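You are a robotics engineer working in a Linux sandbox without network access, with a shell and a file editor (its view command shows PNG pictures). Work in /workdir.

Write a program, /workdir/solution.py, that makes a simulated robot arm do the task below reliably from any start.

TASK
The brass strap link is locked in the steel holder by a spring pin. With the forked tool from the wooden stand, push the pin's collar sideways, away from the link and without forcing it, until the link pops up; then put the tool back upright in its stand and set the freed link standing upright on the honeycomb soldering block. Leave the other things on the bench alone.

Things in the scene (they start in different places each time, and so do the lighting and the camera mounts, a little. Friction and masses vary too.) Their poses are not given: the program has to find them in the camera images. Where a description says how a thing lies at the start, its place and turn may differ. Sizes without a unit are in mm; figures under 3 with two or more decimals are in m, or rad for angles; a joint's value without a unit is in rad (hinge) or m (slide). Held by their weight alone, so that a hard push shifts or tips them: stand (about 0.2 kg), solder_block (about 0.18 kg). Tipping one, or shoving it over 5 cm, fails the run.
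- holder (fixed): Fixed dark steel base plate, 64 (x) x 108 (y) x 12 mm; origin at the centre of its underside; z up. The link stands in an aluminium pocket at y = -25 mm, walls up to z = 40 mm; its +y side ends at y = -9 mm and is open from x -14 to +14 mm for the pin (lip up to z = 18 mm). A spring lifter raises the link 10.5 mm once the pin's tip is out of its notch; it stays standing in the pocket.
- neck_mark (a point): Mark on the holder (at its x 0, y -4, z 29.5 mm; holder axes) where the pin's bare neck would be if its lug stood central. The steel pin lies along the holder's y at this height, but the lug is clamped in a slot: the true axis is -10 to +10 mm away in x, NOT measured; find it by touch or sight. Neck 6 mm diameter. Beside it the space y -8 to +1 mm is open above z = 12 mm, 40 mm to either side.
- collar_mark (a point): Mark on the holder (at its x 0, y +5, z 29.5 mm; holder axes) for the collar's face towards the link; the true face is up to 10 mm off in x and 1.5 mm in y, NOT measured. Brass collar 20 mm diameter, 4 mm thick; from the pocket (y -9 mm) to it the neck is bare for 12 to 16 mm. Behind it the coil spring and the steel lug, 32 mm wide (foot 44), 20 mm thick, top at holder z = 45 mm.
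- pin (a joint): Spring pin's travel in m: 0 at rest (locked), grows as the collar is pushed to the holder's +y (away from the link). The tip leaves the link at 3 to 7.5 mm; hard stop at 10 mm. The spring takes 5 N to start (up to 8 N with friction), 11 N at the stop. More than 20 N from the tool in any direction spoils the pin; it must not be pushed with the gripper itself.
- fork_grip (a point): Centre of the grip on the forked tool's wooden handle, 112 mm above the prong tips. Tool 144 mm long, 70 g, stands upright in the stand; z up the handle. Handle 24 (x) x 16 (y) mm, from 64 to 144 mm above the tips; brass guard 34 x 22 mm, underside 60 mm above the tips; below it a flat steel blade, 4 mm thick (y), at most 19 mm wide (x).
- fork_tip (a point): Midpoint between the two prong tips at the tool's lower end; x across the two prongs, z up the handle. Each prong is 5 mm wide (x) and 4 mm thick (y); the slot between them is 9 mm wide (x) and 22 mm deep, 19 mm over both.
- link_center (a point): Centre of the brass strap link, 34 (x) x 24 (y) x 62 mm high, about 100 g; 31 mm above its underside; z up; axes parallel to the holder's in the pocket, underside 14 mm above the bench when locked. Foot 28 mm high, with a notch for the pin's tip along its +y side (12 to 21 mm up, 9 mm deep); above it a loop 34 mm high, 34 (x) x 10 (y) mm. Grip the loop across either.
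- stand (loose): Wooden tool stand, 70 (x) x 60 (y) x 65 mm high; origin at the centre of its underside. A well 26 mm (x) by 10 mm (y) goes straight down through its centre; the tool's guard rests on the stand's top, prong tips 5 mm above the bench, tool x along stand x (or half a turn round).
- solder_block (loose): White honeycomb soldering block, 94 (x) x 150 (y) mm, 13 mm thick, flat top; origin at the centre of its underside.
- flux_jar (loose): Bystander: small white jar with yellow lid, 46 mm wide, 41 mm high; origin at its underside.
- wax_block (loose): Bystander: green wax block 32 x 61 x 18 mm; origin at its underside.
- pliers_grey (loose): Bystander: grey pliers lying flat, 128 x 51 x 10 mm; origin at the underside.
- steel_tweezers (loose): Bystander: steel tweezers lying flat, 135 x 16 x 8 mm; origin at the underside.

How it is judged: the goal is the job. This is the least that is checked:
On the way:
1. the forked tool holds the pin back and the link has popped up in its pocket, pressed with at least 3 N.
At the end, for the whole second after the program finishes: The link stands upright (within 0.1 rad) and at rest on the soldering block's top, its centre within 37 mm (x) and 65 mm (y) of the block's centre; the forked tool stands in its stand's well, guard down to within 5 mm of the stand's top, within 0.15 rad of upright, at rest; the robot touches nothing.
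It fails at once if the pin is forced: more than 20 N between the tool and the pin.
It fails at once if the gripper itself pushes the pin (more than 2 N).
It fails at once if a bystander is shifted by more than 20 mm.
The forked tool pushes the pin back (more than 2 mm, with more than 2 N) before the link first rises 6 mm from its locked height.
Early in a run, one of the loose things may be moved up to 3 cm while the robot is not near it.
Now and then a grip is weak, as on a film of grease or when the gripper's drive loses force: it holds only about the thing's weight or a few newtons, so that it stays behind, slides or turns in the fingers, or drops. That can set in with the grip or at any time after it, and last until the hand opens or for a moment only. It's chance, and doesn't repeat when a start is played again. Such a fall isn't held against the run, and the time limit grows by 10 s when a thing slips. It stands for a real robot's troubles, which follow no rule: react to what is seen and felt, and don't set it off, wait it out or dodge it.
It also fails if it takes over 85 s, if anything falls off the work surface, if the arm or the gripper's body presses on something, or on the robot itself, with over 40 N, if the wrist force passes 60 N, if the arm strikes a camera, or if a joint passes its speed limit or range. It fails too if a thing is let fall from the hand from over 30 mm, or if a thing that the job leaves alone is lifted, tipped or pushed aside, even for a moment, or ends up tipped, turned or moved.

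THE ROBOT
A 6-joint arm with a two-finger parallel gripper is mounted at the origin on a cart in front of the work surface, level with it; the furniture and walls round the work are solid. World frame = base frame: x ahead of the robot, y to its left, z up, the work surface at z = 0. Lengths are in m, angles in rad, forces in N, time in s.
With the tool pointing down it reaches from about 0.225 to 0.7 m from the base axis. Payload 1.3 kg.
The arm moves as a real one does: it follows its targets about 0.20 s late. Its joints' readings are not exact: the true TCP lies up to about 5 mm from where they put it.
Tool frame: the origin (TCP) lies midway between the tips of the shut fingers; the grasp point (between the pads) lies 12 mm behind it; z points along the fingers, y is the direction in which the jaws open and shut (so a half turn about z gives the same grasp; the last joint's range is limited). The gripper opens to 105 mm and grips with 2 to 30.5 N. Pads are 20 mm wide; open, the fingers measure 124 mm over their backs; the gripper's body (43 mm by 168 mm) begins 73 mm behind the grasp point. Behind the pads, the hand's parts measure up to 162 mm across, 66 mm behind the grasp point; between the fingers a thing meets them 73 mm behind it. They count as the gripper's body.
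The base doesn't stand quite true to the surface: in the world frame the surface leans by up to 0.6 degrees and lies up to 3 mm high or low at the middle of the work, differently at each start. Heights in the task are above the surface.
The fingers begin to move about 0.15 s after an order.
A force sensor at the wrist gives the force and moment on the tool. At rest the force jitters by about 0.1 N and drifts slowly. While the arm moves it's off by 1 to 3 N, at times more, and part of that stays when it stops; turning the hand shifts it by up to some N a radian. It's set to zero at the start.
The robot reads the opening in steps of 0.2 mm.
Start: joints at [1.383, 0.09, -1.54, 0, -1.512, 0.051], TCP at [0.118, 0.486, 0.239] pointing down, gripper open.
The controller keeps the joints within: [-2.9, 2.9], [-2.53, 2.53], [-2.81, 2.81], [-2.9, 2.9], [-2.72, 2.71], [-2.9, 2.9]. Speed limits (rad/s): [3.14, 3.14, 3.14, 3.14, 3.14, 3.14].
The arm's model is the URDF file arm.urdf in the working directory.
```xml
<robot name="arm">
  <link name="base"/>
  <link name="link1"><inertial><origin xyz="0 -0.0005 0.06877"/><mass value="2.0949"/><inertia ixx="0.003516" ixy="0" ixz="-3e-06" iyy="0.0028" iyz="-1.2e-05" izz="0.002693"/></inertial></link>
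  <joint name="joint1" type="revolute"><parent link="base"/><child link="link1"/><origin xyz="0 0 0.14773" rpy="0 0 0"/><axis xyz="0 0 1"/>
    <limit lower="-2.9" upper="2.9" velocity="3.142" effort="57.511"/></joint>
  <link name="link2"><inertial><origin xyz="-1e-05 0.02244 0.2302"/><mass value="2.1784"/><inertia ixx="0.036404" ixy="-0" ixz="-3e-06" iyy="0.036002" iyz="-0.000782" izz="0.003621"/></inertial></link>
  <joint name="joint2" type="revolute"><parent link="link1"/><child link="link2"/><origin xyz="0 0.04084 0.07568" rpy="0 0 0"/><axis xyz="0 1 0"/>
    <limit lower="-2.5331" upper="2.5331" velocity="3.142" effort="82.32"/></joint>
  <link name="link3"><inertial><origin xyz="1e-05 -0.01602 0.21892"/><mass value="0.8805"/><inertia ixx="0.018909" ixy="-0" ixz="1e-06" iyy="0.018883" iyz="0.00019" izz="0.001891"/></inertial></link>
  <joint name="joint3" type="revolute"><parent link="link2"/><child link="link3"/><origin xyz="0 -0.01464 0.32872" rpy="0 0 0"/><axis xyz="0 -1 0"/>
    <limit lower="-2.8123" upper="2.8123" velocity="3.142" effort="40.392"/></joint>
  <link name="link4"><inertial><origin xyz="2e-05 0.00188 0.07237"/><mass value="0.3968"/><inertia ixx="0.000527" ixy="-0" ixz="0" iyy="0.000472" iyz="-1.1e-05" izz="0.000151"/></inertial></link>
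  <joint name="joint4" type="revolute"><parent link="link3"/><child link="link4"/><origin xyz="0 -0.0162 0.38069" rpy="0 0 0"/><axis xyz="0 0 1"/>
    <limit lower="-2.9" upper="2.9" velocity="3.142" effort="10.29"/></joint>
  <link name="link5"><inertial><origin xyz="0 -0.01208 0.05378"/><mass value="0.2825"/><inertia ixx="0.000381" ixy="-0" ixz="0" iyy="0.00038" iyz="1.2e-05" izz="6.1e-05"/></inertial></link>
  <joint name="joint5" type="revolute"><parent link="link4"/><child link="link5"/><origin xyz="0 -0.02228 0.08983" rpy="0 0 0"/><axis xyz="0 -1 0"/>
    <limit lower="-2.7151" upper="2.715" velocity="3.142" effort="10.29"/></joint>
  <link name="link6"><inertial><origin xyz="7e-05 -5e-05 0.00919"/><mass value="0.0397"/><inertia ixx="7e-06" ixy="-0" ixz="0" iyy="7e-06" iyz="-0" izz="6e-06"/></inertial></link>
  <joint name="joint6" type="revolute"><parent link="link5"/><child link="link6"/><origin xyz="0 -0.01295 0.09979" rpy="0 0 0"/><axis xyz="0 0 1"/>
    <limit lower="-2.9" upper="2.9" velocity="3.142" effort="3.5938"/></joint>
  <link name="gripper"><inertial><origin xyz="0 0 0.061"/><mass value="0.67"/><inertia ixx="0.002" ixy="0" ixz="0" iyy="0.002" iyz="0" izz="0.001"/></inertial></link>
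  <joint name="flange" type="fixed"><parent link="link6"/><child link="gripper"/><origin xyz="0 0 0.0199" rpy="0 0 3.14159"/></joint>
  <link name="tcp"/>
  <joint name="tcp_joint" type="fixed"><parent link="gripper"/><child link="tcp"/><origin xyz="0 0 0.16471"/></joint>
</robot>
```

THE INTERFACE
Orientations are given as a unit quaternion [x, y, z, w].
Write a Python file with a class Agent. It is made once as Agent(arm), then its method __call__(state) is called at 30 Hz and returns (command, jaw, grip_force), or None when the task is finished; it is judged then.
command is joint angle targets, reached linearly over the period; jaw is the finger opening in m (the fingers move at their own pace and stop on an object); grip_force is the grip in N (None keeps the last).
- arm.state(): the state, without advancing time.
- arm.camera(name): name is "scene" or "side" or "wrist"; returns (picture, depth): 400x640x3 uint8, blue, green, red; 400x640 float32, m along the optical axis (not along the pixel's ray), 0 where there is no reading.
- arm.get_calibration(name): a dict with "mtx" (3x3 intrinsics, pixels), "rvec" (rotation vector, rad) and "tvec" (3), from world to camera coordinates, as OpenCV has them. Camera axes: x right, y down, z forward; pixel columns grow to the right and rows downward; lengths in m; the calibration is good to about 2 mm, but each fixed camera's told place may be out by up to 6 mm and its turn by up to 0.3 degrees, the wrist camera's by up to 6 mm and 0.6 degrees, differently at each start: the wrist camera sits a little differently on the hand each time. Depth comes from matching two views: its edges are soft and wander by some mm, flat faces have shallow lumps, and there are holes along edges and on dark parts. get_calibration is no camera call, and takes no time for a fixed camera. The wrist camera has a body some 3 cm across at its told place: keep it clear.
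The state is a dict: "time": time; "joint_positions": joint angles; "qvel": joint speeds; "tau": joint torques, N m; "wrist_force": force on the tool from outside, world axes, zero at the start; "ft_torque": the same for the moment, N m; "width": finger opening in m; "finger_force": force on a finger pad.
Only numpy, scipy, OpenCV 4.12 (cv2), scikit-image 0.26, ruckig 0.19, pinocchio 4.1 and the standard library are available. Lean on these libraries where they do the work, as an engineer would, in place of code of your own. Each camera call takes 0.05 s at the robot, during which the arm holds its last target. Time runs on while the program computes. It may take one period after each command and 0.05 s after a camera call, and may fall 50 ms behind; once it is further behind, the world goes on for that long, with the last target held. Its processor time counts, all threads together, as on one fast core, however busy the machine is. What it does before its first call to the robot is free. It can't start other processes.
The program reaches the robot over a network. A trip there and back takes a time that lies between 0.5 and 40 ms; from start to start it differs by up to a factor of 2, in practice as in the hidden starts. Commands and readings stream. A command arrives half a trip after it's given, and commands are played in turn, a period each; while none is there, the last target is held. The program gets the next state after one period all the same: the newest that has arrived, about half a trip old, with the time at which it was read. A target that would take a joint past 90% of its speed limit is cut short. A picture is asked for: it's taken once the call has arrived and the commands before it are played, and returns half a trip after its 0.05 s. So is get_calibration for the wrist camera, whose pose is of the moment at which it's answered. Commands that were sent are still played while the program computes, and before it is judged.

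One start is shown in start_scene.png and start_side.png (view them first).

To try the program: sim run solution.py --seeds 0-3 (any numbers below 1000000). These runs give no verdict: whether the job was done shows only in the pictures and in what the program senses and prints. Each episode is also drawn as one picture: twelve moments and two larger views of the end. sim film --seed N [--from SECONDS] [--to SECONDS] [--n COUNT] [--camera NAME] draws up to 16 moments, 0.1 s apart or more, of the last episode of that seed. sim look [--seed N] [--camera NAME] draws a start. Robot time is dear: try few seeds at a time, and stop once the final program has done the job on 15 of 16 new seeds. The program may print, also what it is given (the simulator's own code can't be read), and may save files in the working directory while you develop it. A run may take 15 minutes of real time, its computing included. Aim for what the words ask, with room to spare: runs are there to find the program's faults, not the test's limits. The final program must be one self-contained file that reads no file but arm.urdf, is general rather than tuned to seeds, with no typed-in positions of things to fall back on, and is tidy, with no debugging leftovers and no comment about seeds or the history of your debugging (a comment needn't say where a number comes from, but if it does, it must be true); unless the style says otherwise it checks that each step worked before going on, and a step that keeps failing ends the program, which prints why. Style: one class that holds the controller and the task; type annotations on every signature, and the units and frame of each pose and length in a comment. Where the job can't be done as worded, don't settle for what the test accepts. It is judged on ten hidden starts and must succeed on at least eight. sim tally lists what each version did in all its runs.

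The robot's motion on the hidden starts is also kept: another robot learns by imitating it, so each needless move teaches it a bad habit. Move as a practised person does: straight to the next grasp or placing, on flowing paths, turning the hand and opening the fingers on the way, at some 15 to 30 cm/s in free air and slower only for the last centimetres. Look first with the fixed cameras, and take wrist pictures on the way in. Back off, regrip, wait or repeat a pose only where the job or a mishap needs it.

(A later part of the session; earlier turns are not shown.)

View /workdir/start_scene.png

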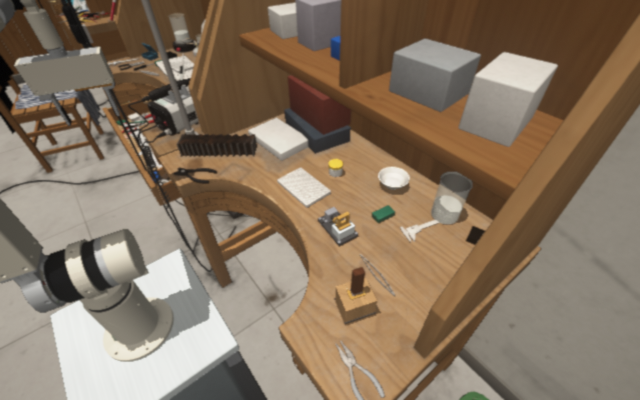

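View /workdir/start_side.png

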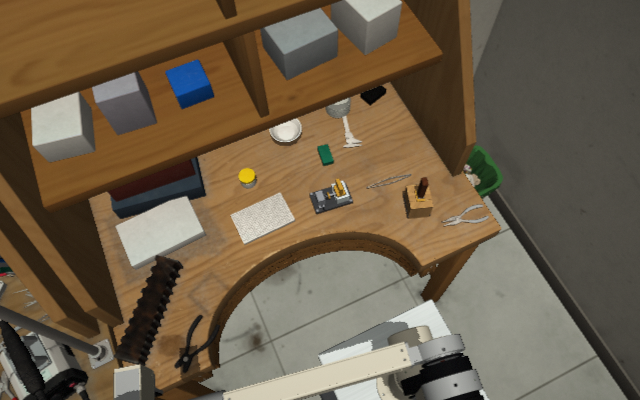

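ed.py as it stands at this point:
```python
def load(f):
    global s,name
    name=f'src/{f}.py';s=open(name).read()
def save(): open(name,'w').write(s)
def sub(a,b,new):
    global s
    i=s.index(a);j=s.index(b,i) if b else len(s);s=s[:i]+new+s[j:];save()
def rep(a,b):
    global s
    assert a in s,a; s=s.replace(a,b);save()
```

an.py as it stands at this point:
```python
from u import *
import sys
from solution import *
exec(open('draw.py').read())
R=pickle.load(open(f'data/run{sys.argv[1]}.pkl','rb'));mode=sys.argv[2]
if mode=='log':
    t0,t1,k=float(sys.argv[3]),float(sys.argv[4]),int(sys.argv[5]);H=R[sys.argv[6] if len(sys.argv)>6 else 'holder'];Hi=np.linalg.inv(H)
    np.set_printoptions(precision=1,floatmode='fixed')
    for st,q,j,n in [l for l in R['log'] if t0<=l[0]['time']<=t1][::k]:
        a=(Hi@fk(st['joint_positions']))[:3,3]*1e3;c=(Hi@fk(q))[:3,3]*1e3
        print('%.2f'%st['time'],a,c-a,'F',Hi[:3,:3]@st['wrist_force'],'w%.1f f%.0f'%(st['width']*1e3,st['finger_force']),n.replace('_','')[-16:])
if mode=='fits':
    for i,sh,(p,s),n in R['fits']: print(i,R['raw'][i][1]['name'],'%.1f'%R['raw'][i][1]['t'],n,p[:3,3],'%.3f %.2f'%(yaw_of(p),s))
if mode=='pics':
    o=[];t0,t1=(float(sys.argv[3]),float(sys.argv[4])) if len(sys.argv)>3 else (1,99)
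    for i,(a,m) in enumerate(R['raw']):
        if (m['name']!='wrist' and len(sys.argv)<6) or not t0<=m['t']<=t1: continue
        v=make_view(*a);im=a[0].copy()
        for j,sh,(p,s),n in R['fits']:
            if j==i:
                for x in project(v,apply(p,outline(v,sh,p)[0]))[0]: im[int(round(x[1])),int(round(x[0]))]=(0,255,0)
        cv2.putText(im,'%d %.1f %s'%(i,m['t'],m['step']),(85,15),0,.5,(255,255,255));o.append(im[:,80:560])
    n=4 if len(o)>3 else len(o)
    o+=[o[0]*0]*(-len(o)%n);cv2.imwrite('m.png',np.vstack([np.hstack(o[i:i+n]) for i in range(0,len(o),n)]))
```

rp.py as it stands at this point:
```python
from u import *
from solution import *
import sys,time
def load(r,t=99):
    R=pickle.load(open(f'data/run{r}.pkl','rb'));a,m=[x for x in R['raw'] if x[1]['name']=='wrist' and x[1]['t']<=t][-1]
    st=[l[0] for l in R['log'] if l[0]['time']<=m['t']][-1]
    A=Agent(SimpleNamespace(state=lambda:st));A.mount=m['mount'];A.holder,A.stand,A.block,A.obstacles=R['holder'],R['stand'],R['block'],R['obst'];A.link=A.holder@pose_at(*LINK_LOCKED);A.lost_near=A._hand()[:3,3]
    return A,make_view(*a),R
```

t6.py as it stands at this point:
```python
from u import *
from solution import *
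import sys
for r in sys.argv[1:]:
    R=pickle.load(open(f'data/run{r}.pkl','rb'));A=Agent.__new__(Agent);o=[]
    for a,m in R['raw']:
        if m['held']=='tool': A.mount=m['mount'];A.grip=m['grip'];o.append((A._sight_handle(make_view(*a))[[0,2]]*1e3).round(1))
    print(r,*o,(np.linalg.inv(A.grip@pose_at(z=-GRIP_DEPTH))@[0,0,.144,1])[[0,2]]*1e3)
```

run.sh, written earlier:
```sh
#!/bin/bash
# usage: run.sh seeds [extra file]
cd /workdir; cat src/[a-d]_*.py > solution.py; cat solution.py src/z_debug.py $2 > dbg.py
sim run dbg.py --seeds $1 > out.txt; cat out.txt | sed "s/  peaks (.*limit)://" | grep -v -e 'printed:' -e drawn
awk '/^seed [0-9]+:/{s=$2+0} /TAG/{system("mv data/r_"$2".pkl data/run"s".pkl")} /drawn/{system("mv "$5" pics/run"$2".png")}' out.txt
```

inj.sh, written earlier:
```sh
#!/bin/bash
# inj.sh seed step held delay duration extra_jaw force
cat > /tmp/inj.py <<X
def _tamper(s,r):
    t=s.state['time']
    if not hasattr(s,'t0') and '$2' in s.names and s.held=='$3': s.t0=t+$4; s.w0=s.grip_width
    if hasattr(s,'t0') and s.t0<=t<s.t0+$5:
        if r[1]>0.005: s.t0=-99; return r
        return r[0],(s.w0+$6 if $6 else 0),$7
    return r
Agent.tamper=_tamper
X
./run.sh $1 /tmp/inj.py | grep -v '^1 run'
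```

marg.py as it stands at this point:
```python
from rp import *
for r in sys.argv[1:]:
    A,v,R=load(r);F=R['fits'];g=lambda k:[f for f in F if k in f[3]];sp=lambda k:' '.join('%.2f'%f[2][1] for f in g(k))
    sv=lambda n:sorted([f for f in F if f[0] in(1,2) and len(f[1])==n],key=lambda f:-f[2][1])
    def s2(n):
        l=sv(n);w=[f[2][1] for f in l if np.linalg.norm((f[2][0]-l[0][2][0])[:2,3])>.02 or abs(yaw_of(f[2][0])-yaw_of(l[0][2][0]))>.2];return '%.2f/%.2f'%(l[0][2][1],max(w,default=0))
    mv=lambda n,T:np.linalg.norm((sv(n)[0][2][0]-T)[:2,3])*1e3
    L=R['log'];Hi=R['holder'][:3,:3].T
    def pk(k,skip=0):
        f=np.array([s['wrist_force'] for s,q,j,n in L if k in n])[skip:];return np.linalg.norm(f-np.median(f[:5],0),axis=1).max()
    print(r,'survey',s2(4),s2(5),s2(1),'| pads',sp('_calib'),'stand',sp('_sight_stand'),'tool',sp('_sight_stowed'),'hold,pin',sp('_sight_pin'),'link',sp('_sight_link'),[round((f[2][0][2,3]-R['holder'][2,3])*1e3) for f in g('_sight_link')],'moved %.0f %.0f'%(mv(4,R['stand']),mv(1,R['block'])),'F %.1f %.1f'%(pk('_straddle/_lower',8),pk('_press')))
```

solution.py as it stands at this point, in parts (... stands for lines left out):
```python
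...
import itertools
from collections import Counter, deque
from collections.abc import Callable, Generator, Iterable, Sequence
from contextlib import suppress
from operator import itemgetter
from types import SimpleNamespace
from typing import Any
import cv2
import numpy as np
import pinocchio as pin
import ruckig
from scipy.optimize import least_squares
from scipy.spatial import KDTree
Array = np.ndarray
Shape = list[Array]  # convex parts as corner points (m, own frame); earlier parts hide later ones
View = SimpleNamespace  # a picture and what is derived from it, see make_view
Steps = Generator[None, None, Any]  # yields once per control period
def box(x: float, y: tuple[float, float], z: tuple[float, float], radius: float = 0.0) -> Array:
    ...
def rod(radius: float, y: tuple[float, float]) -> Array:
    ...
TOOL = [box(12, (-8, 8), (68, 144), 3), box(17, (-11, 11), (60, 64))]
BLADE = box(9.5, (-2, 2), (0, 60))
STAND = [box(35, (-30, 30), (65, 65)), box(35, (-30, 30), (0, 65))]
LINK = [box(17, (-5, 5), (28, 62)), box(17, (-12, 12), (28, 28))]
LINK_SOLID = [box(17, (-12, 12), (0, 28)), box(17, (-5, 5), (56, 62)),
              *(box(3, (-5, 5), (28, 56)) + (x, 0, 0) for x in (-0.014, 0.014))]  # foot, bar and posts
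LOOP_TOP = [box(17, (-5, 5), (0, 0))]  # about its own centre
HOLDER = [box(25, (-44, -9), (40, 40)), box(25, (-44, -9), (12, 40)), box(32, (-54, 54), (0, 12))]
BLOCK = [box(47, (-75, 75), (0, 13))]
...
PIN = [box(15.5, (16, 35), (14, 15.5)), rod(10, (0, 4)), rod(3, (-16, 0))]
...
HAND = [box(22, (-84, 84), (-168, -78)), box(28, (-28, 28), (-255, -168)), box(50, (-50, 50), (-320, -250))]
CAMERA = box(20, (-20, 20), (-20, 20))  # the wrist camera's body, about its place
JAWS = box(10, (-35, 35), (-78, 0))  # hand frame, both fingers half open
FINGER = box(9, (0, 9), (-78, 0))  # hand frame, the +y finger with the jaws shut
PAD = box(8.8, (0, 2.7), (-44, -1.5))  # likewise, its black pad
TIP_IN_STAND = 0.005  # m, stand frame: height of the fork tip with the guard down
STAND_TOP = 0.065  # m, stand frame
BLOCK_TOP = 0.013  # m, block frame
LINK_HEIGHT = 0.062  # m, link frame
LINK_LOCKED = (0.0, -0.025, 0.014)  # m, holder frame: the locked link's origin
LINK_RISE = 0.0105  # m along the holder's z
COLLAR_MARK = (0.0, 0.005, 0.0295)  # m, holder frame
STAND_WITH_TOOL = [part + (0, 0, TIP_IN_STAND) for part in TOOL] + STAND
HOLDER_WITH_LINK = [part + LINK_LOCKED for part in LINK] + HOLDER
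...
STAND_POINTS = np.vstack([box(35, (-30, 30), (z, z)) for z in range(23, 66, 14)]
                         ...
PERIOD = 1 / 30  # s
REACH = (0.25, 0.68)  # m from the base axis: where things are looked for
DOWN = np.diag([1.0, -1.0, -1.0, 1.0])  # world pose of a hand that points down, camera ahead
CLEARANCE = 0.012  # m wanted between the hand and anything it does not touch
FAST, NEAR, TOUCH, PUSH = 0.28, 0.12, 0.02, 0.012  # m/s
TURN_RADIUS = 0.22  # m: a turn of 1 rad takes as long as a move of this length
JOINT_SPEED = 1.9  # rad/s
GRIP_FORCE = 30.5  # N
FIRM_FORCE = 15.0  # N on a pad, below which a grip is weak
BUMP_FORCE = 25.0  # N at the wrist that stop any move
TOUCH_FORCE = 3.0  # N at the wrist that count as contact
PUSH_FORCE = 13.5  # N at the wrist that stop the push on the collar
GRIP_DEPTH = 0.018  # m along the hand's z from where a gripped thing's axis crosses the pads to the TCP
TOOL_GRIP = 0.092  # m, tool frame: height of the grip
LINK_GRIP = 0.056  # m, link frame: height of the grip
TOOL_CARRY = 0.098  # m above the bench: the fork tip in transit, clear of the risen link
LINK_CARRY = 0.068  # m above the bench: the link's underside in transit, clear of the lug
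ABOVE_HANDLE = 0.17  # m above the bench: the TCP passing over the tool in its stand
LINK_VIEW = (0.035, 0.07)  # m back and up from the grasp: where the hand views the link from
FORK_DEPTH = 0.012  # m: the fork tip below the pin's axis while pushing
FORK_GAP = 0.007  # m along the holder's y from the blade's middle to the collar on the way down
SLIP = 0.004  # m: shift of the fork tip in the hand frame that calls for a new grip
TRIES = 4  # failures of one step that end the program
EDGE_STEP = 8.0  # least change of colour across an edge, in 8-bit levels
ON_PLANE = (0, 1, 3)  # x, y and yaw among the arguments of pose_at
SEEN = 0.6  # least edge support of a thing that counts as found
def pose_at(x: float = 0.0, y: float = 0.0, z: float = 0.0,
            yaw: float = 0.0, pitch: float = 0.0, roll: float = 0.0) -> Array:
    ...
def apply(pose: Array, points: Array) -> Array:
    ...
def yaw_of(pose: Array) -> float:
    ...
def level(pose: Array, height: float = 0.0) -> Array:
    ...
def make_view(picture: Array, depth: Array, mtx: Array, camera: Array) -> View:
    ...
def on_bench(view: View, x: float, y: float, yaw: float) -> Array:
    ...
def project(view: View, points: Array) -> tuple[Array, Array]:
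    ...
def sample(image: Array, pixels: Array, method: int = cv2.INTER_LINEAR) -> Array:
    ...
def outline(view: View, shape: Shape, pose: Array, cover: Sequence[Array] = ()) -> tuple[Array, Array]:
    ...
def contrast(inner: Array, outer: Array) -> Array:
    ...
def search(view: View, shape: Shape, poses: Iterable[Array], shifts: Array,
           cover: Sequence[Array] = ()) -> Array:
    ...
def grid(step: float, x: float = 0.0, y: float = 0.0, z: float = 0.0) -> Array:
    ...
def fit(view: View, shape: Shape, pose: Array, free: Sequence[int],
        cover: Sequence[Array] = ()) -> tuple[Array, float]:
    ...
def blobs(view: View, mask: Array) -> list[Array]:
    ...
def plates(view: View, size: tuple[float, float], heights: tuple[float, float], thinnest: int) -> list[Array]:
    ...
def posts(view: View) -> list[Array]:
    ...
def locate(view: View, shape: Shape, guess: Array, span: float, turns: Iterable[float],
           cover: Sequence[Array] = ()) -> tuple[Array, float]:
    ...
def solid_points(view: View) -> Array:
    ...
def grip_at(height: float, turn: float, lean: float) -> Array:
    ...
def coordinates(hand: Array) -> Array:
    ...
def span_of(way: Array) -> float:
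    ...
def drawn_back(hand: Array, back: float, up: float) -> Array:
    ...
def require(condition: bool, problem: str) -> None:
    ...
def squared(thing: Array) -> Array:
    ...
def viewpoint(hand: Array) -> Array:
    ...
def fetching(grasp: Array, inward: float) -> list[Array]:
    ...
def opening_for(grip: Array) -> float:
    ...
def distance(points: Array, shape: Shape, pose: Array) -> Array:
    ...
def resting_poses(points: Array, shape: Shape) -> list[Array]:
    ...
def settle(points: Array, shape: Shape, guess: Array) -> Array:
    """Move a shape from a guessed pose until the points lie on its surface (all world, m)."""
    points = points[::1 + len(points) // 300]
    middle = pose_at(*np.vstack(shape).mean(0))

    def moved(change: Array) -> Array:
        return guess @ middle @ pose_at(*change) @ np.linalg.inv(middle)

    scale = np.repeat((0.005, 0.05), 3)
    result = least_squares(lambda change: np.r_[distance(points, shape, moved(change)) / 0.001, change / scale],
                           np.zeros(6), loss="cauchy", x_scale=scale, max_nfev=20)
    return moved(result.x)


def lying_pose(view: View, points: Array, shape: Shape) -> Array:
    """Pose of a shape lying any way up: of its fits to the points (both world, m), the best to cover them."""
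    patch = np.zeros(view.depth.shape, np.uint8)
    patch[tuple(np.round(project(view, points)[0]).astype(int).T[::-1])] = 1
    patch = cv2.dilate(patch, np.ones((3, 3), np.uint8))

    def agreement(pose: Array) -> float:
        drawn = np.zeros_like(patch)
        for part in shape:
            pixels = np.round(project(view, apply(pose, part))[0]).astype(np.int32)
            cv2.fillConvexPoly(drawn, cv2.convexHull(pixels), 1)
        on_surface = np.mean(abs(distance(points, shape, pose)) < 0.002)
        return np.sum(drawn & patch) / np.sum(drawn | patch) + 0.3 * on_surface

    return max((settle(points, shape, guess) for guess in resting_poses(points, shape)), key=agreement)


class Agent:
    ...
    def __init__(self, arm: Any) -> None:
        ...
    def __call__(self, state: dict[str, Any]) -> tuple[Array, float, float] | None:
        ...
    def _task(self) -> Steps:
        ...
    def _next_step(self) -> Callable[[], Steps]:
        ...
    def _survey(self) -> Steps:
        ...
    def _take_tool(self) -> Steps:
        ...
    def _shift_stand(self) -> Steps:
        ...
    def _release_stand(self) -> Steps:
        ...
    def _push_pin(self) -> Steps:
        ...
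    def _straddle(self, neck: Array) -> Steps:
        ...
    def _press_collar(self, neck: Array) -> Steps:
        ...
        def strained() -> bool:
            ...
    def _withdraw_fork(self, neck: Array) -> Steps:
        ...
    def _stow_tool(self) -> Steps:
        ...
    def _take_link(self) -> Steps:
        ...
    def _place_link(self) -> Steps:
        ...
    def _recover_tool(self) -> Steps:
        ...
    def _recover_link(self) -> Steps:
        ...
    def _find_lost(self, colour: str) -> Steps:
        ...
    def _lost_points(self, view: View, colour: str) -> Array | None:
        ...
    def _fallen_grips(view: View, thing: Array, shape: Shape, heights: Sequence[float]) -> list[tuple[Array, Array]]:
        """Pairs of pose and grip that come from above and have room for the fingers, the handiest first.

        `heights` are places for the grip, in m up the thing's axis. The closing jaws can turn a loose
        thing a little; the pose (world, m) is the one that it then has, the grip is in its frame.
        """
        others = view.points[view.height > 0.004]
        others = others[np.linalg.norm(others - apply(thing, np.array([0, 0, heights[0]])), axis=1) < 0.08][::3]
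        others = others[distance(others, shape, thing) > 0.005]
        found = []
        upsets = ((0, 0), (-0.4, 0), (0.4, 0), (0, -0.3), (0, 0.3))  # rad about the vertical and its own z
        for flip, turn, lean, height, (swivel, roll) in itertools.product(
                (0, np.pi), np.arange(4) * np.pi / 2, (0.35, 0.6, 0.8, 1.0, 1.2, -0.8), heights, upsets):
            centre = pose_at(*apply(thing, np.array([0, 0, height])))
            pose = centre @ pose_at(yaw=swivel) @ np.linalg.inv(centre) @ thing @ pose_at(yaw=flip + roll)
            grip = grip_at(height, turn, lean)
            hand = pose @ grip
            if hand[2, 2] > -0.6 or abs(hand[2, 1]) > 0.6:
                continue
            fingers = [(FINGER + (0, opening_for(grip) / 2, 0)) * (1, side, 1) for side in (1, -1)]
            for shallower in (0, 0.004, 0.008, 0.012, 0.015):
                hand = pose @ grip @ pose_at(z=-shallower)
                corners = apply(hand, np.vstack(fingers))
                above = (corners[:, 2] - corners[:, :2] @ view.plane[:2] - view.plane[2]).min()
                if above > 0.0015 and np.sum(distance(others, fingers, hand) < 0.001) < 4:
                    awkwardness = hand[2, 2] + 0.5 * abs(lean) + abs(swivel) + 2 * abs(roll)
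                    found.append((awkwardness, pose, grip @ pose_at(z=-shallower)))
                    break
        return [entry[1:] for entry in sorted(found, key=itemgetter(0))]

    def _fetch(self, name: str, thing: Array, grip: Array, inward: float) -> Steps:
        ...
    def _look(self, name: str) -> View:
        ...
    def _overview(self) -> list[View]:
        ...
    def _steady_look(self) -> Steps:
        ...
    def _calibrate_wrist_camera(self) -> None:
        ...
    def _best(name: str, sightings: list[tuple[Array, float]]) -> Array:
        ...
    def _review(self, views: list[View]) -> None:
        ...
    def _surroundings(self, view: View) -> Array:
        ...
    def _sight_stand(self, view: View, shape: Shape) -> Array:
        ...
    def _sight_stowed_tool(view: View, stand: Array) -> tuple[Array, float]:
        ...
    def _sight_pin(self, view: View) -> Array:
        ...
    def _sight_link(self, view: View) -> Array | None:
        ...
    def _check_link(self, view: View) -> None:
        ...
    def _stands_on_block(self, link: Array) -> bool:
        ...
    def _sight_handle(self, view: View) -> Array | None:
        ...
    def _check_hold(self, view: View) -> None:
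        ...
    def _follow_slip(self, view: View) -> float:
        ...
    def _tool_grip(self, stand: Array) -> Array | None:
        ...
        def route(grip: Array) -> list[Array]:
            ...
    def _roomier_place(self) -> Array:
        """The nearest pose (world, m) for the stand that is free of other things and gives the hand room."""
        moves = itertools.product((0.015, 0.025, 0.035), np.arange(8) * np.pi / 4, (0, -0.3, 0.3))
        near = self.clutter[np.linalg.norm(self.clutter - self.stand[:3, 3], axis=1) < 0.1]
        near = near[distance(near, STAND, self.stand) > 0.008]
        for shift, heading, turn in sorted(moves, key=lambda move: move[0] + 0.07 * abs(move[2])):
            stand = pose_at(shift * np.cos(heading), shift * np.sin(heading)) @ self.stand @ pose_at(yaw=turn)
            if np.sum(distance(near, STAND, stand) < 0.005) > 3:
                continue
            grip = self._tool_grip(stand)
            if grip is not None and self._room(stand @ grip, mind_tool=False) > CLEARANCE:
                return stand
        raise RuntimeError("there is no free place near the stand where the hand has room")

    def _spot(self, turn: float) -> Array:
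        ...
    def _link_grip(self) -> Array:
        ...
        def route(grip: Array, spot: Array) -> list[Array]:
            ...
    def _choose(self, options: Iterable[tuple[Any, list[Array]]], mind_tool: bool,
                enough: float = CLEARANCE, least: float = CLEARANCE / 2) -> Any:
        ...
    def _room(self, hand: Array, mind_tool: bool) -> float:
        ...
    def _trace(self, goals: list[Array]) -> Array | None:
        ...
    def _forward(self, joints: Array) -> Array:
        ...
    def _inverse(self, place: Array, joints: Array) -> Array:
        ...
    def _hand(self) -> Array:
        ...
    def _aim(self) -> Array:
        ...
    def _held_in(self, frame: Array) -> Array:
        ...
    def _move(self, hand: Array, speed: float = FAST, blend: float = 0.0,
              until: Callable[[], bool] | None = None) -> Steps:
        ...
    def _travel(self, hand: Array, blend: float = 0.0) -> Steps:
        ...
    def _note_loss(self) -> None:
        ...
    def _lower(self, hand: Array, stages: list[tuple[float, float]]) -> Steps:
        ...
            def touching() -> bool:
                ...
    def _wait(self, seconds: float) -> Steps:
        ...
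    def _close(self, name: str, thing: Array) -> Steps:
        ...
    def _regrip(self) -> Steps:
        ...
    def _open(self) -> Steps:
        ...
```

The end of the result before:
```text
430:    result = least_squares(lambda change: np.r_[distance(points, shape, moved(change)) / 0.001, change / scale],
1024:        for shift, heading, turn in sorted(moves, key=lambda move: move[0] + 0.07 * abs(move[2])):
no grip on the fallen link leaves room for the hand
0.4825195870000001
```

```bash
cd /workdir; python - <<'E'
from ed import *
load('d_agent')
sub("        upsets = (","            grip = grip_at(height",'''        for flip, turn, lean, height, swivel in itertools.product(
                (0, np.pi), np.arange(4) * np.pi / 2, (0.35, 0.6, 0.8, 1.0, 1.2, -0.8), heights, (0, -0.4, 0.4)):
            centre = pose_at(*apply(thing, np.array([0, 0, height])))
            pose = centre @ pose_at(yaw=swivel) @ np.linalg.inv(centre) @ thing @ pose_at(yaw=flip)
''')
rep(" + 2 * abs(roll)","")
rep("        moves = itertools.product((0.015, 0.025, 0.035), np.arange(8) * np.pi / 4, (0, -0.3, 0.3))\n","")
rep("for shift, heading, turn in sorted(moves, key=lambda move: move[0] + 0.07 * abs(move[2])):","for turn, shift, heading in itertools.product((0, -0.3, 0.3), (0.015, 0.025, 0.035), np.arange(8) * np.pi / 4):")
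load('c_vision')
sub("    scale = np.repeat","def lying_pose",'''    def misfit(change: Array) -> Array:
        return np.r_[distance(points, shape, moved(change)) / 0.001, change / scale]

    return moved(least_squares(misfit, np.zeros(6), loss="cauchy", x_scale=scale, max_nfev=20).x)


''')
rep("    middle = pose_at(*np.vstack(shape).mean(0))\n","    middle = pose_at(*np.vstack(shape).mean(0))\n    scale = np.repeat((0.005, 0.05), 3)  # m and rad, own frame: how far off the guess may be\n")
E
./inj.sh 32 _take_link link 0 0.8 0.001 30; grep -q Traceback out.txt || { ./inj.sh 33 _take_tool tool 0 1.0 0.001 30; ./inj.sh 34 _close None 0 0 0 30 >/dev/null; cat out.txt | grep -v peaks; ./run.sh 53,57,103; }
```

```text
seed 32: ran (29.37 s, 0.35 s of it while the program computed)
 {'wrist_N': 9.09, 'joint_speed': 0.58}
    19.2 s: 'place link' failed: the link has slipped out of the fingers
    Done: the tool is in its stand and the link stands on the block.
    TAG 085989 _survey@0.0 _take_tool@0.3 (turn 0.0 lean 0.59) slip0.2 _push_pin@4.9 slip0.1 low--9.5 slip0.4 _stow_tool@11.2 slip0.1 low!-0.6 _take_link@15.5 (turn 0.0 lean 0.35) _place_link@18.6 _recover_link@19.2 low-2.5 (turn -3.1 lean 0.35) _place_link@23.8 low!1.9
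seed 33: ran (28.29 s, 0.09 s of it while the program computed)
 {'wrist_N': 9.55, 'joint_speed': 0.3}
    4.8 s: 'take tool' failed: the tool has slid in the fingers
    5.2 s: 'stow tool' failed: the tool has slipped out of the fingers
    Done: the tool is in its stand and the link stands on the block.
    TAG 913307 _survey@0.0 _take_tool@0.3 (turn 0.0 lean 0.52) slip81.5 _stow_tool@4.9 _take_tool@5.2 (turn 0.0 lean 0.52) slip0.1 _push_pin@8.6 slip0.0 low--9.5 slip0.1 _stow_tool@15.2 slip0.1 low!-0.0 _take_link@19.9 (turn 0.0 lean 0.35) _place_link@23.3 low!2.4
seed 34: ran (26.34 s, 0.13 s of it while the program computed)
  printed:
    Done: the tool is in its stand and the link stands on the block.
    TAG 205343 _survey@0.0 _take_tool@0.3 (turn 0.0 lean 0.67) slip0.2 _push_pin@5.2 slip0.3 low!1.1 low--9.2 slip0.1 _stow_tool@13.5 slip0.0 low!-0.3 _take_link@18.3 (turn 0.0 lean 0.35) _place_link@21.8 low!-0.3
seed 34 drawn, picture: /workdir/pics/film_53_34.png
1 run
seed 53: ran (35.74 s, 0.43 s of it while the program computed)
 {'wrist_N': 10.92, 'joint_speed': 0.61}
    Done: the tool is in its stand and the link stands on the block.
    TAG 224008 _survey@0.0 _take_tool@0.3 (turn -1.6 lean 1.10) _release_stand@6.8 _take_tool@7.7 (turn 0.0 lean 0.67) slip0.3 _push_pin@15.4 slip0.2 low--9.5 slip0.2 _stow_tool@22.4 slip0.1 low!0.1 _take_link@27.4 (turn 0.0 lean 0.35) _place_link@30.9 low!-0.7
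seed 57: ran (33.06 s, 0.38 s of it while the program computed)
 {'wrist_N': 10.22, 'joint_speed': 0.59}
    Done: the tool is in its stand and the link stands on the block.
    TAG 047806 _survey@0.0 _take_tool@0.3 (turn -1.6 lean 0.80) _release_stand@6.7 _take_tool@7.5 (turn -0.0 lean 0.50) slip0.1 _push_pin@13.2 slip0.1 low--9.5 slip0.3 _stow_tool@19.9 slip0.6 low!0.2 _take_link@24.6 (turn 0.0 lean 0.35) _place_link@28.1 low!0.5
seed 103: ran (27.73 s, 0.33 s of it while the program computed)
 {'wrist_N': 10.14, 'joint_speed': 0.33}
    Done: the tool is in its stand and the link stands on the block.
    TAG 867133 _survey@0.0 _take_tool@0.3 (turn 0.0 lean 0.76) slip0.2 _push_pin@6.5 slip0.2 low--9.4 slip0.1 _stow_tool@13.8 slip0.1 low!-0.3 _take_link@19.1 (turn 0.0 lean 0.35) _place_link@22.9 low!0.4
3 run
```

```bash
cd /workdir; python marg.py 34; python an.py 34 log 7.7 11.6 3 | cut -c1-85; cat > t8.py <<'E'
from rp import *
exec(open('draw.py').read())
A,v,R=load(34);o=[]
for i,sh,(p,s),n in R['fits']:
    if n.startswith('_sight_pin') or n.startswith('_sight_stowed'): o.append(draw(make_view(*R['raw'][i][0]),[(sh,p)],450))
cv2.imwrite('m.png',np.hstack(o))
E
python t8.py; python t6.py 34 31 24 29 103 | awk '{print $1,$2,$3,$4,"...",$(NF-2),$(NF-1),$NF}'
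```

View /workdir/m.png

```text
34 survey 0.99/0.00 0.95/0.50 0.99/0.00 | pads 0.97 stand 0.90 0.88 tool 0.91 hold,pin 0.85 0.97 link 0.81 0.74 0.60 0.97 [76, 87, 87, 75] moved 5 20 F 4.0 10.1
7.72 [-36.5  -0.5 155.4] [ 40.8  -0.5 -27.1] F [ 0.9 -1.2 -0.2] w15.9 f30 in/straddle
7.82 [-19.4  -1.1 143.2] [ 29.8  -0.2 -19.1] F [-0.1 -0.6 -0.5] w15.9 f30 lower/lower
7.92 [ -6.1  -1.6 133.1] [ 17.3   0.3 -11.1] F [ 1.4  0.3 -0.4] w15.9 f30 lower/lower
8.02 [  2.0  -2.0 126.4] [ 9.2  0.7 -6.4] F [ 1.8  0.3 -0.8] w15.9 f30 lower/lower/mo
8.12 [  6.3  -2.1 122.7] [ 4.9  0.8 -4.7] F [ 1.4 -0.2 -0.2] w15.9 f30 lower/lower/mo
8.22 [  8.8  -1.9 120.7] [ 2.4  0.6 -4.7] F [ 0.2 -0.2 -0.4] w15.9 f30 lower/lower/mo
8.32 [ 10.1  -1.7 118.9] [ 1.2  0.4 -4.8] F [ 0.9  0.7 -0.5] w15.9 f30 lower/lower/mo
8.42 [ 10.8  -1.5 117.1] [ 0.4  0.2 -5.0] F [ 0.3  0.6 -0.3] w15.9 f30 lower/lower/mo
8.52 [ 11.5  -1.5 115.6] [-0.3  0.2 -5.6] F [ 0.5  0.5 -0.2] w15.9 f30 lower/lower/mo
8.62 [ 12.2  -1.6 114.3] [-1.0  0.3 -6.3] F [ 0.6 -0.0 -0.8] w15.9 f30 lower/lower/mo
8.72 [ 12.9  -1.7 113.2] [-1.7  0.4 -7.1] F [ 0.6  0.6 -0.8] w15.9 f30 lower/lower/mo
8.82 [ 12.9  -1.6 111.0] [-1.6  0.3 -7.0] F [ 0.8  0.9 -0.1] w15.9 f30 lower/lower/mo
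8.92 [ 12.6  -1.5 108.8] [ 0.0 -0.0  0.0] F [-2.5  0.2  3.7] w15.9 f30 in/straddle/mo
9.02 [ 11.4  -1.1 105.6] [ 1.2 -0.4  5.4] F [ 0.1  0.1 -0.9] w15.9 f30 in/straddle/mo
9.12 [ 11.4  -1.1 105.5] [ 1.2 -0.4  8.1] F [ 0.4  0.3 -0.6] w15.9 f30 in/straddle/mo
9.22 [ 10.1  -0.9 104.8] [ 2.4 -0.6  9.0] F [ 0.5  0.8 -0.5] w15.9 f30 in/straddle/mo
9.32 [ 10.3  -1.0 107.1] [ 1.0 -0.4  7.6] F [ 0.1  0.6 -0.5] w15.9 f30 in/straddle/mo
9.42 [ 11.0  -1.2 110.3] [-1.3 -0.1  5.6] F [ 0.7 -0.2 -1.4] w15.9 f30 in/straddle/mo
9.52 [ 10.8  -1.1 112.8] [-2.0 -0.2  3.8] F [ 1.4  0.0 -0.6] w15.9 f30 in/straddle/mo
9.62 [ 10.5  -1.0 115.5] [-1.7 -0.3  0.8] F [0.5 0.2 0.1] w15.9 f30 lower/lower/move
9.72 [ 10.3  -1.0 117.2] [-1.6 -0.4 -2.8] F [ 1.1  0.3 -0.5] w15.9 f30 lower/lower/mo
9.82 [ 10.4  -1.0 117.6] [-1.6 -0.4 -5.2] F [ 1.2  0.2 -0.6] w15.9 f30 lower/lower/mo
9.92 [ 10.4  -1.0 117.4] [-1.6 -0.3 -7.1] F [ 0.8  0.3 -0.6] w15.9 f30 lower/lower/mo
10.02 [ 10.3  -0.9 116.6] [-1.6 -0.4 -8.2] F [ 0.9  0.5 -0.1] w15.9 f30 lower/lower/m
10.12 [ 10.0  -0.9 114.3] [-1.2 -0.4 -8.0] F [ 0.8  0.5 -0.5] w15.9 f30 lower/lower/m
10.22 [  9.5  -1.1 111.1] [-0.7 -0.2 -6.7] F [ 1.0  0.8 -1.0] w15.9 f30 lower/lower/m
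10.32 [  9.1  -1.2 108.1] [-0.3 -0.1 -5.8] F [ 0.8 -0.1 -0.1] w15.9 f30 lower/lower/m
10.42 [  8.9  -1.3 105.6] [-0.2 -0.1 -5.2] F [ 0.3  0.7 -0.5] w15.9 f30 lower/lower/m
10.52 [  8.8  -1.3 103.3] [-0.1 -0.0 -4.9] F [ 0.5  0.3 -0.4] w15.9 f30 lower/lower/m
10.62 [  8.8  -1.3 101.2] [-0.0 -0.0 -4.8] F [ 0.7  0.2 -0.4] w15.9 f30 lower/lower/m
10.72 [ 8.8 -1.3 99.1] [-0.0  0.0 -3.5] F [ 1.1  0.5 -0.0] w15.9 f30 lower/lower/move
10.82 [ 8.7 -1.3 97.3] [ 0.0  0.7 -1.6] F [ 0.9  0.4 -0.7] w15.9 f30 presscollar/move
10.92 [ 8.7 -1.4 96.2] [ 0.1  2.0 -0.6] F [ 1.0  0.3 -0.5] w15.9 f30 presscollar/move
11.02 [ 8.6 -1.5 95.9] [ 0.2  3.3 -0.2] F [ 0.8  0.4 -0.3] w15.9 f30 presscollar/move
11.12 [ 8.5 -0.9 95.4] [0.3 3.9 0.2] F [ 1.0  0.1 -0.3] w15.9 f30 presscollar/move
11.22 [ 8.3  0.5 94.7] [0.4 3.7 0.9] F [ 0.4  0.4 -0.1] w15.9 f30 presscollar/move
11.32 [ 8.4  2.1 94.3] [0.4 3.3 1.4] F [ 1.0  0.3 -0.6] w15.9 f30 presscollar/move
11.42 [ 8.4  3.5 93.8] [0.4 3.1 1.8] F [ 1.4  0.5 -0.6] w15.9 f30 presscollar/move
11.52 [ 8.4  4.3 94.0] [0.4 3.5 1.7] F [ 0.9 -3.0 -1.0] w15.9 f30 presscollar/move
34 [ 33.6 -39.3] ... [ 32.4109 -40.3634]
31 [ 32.1 -40.8] ... [ 31.5089 -40.5261]
24 [ 29.7 -42.3] ... [ 31.1163 -40.8425]
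29 [ 29.2 -42.9] ... [ 28.6977 -42.9091]
103 [ 36.6 -37.5] ... [ 35.3218 -37.2868]
```

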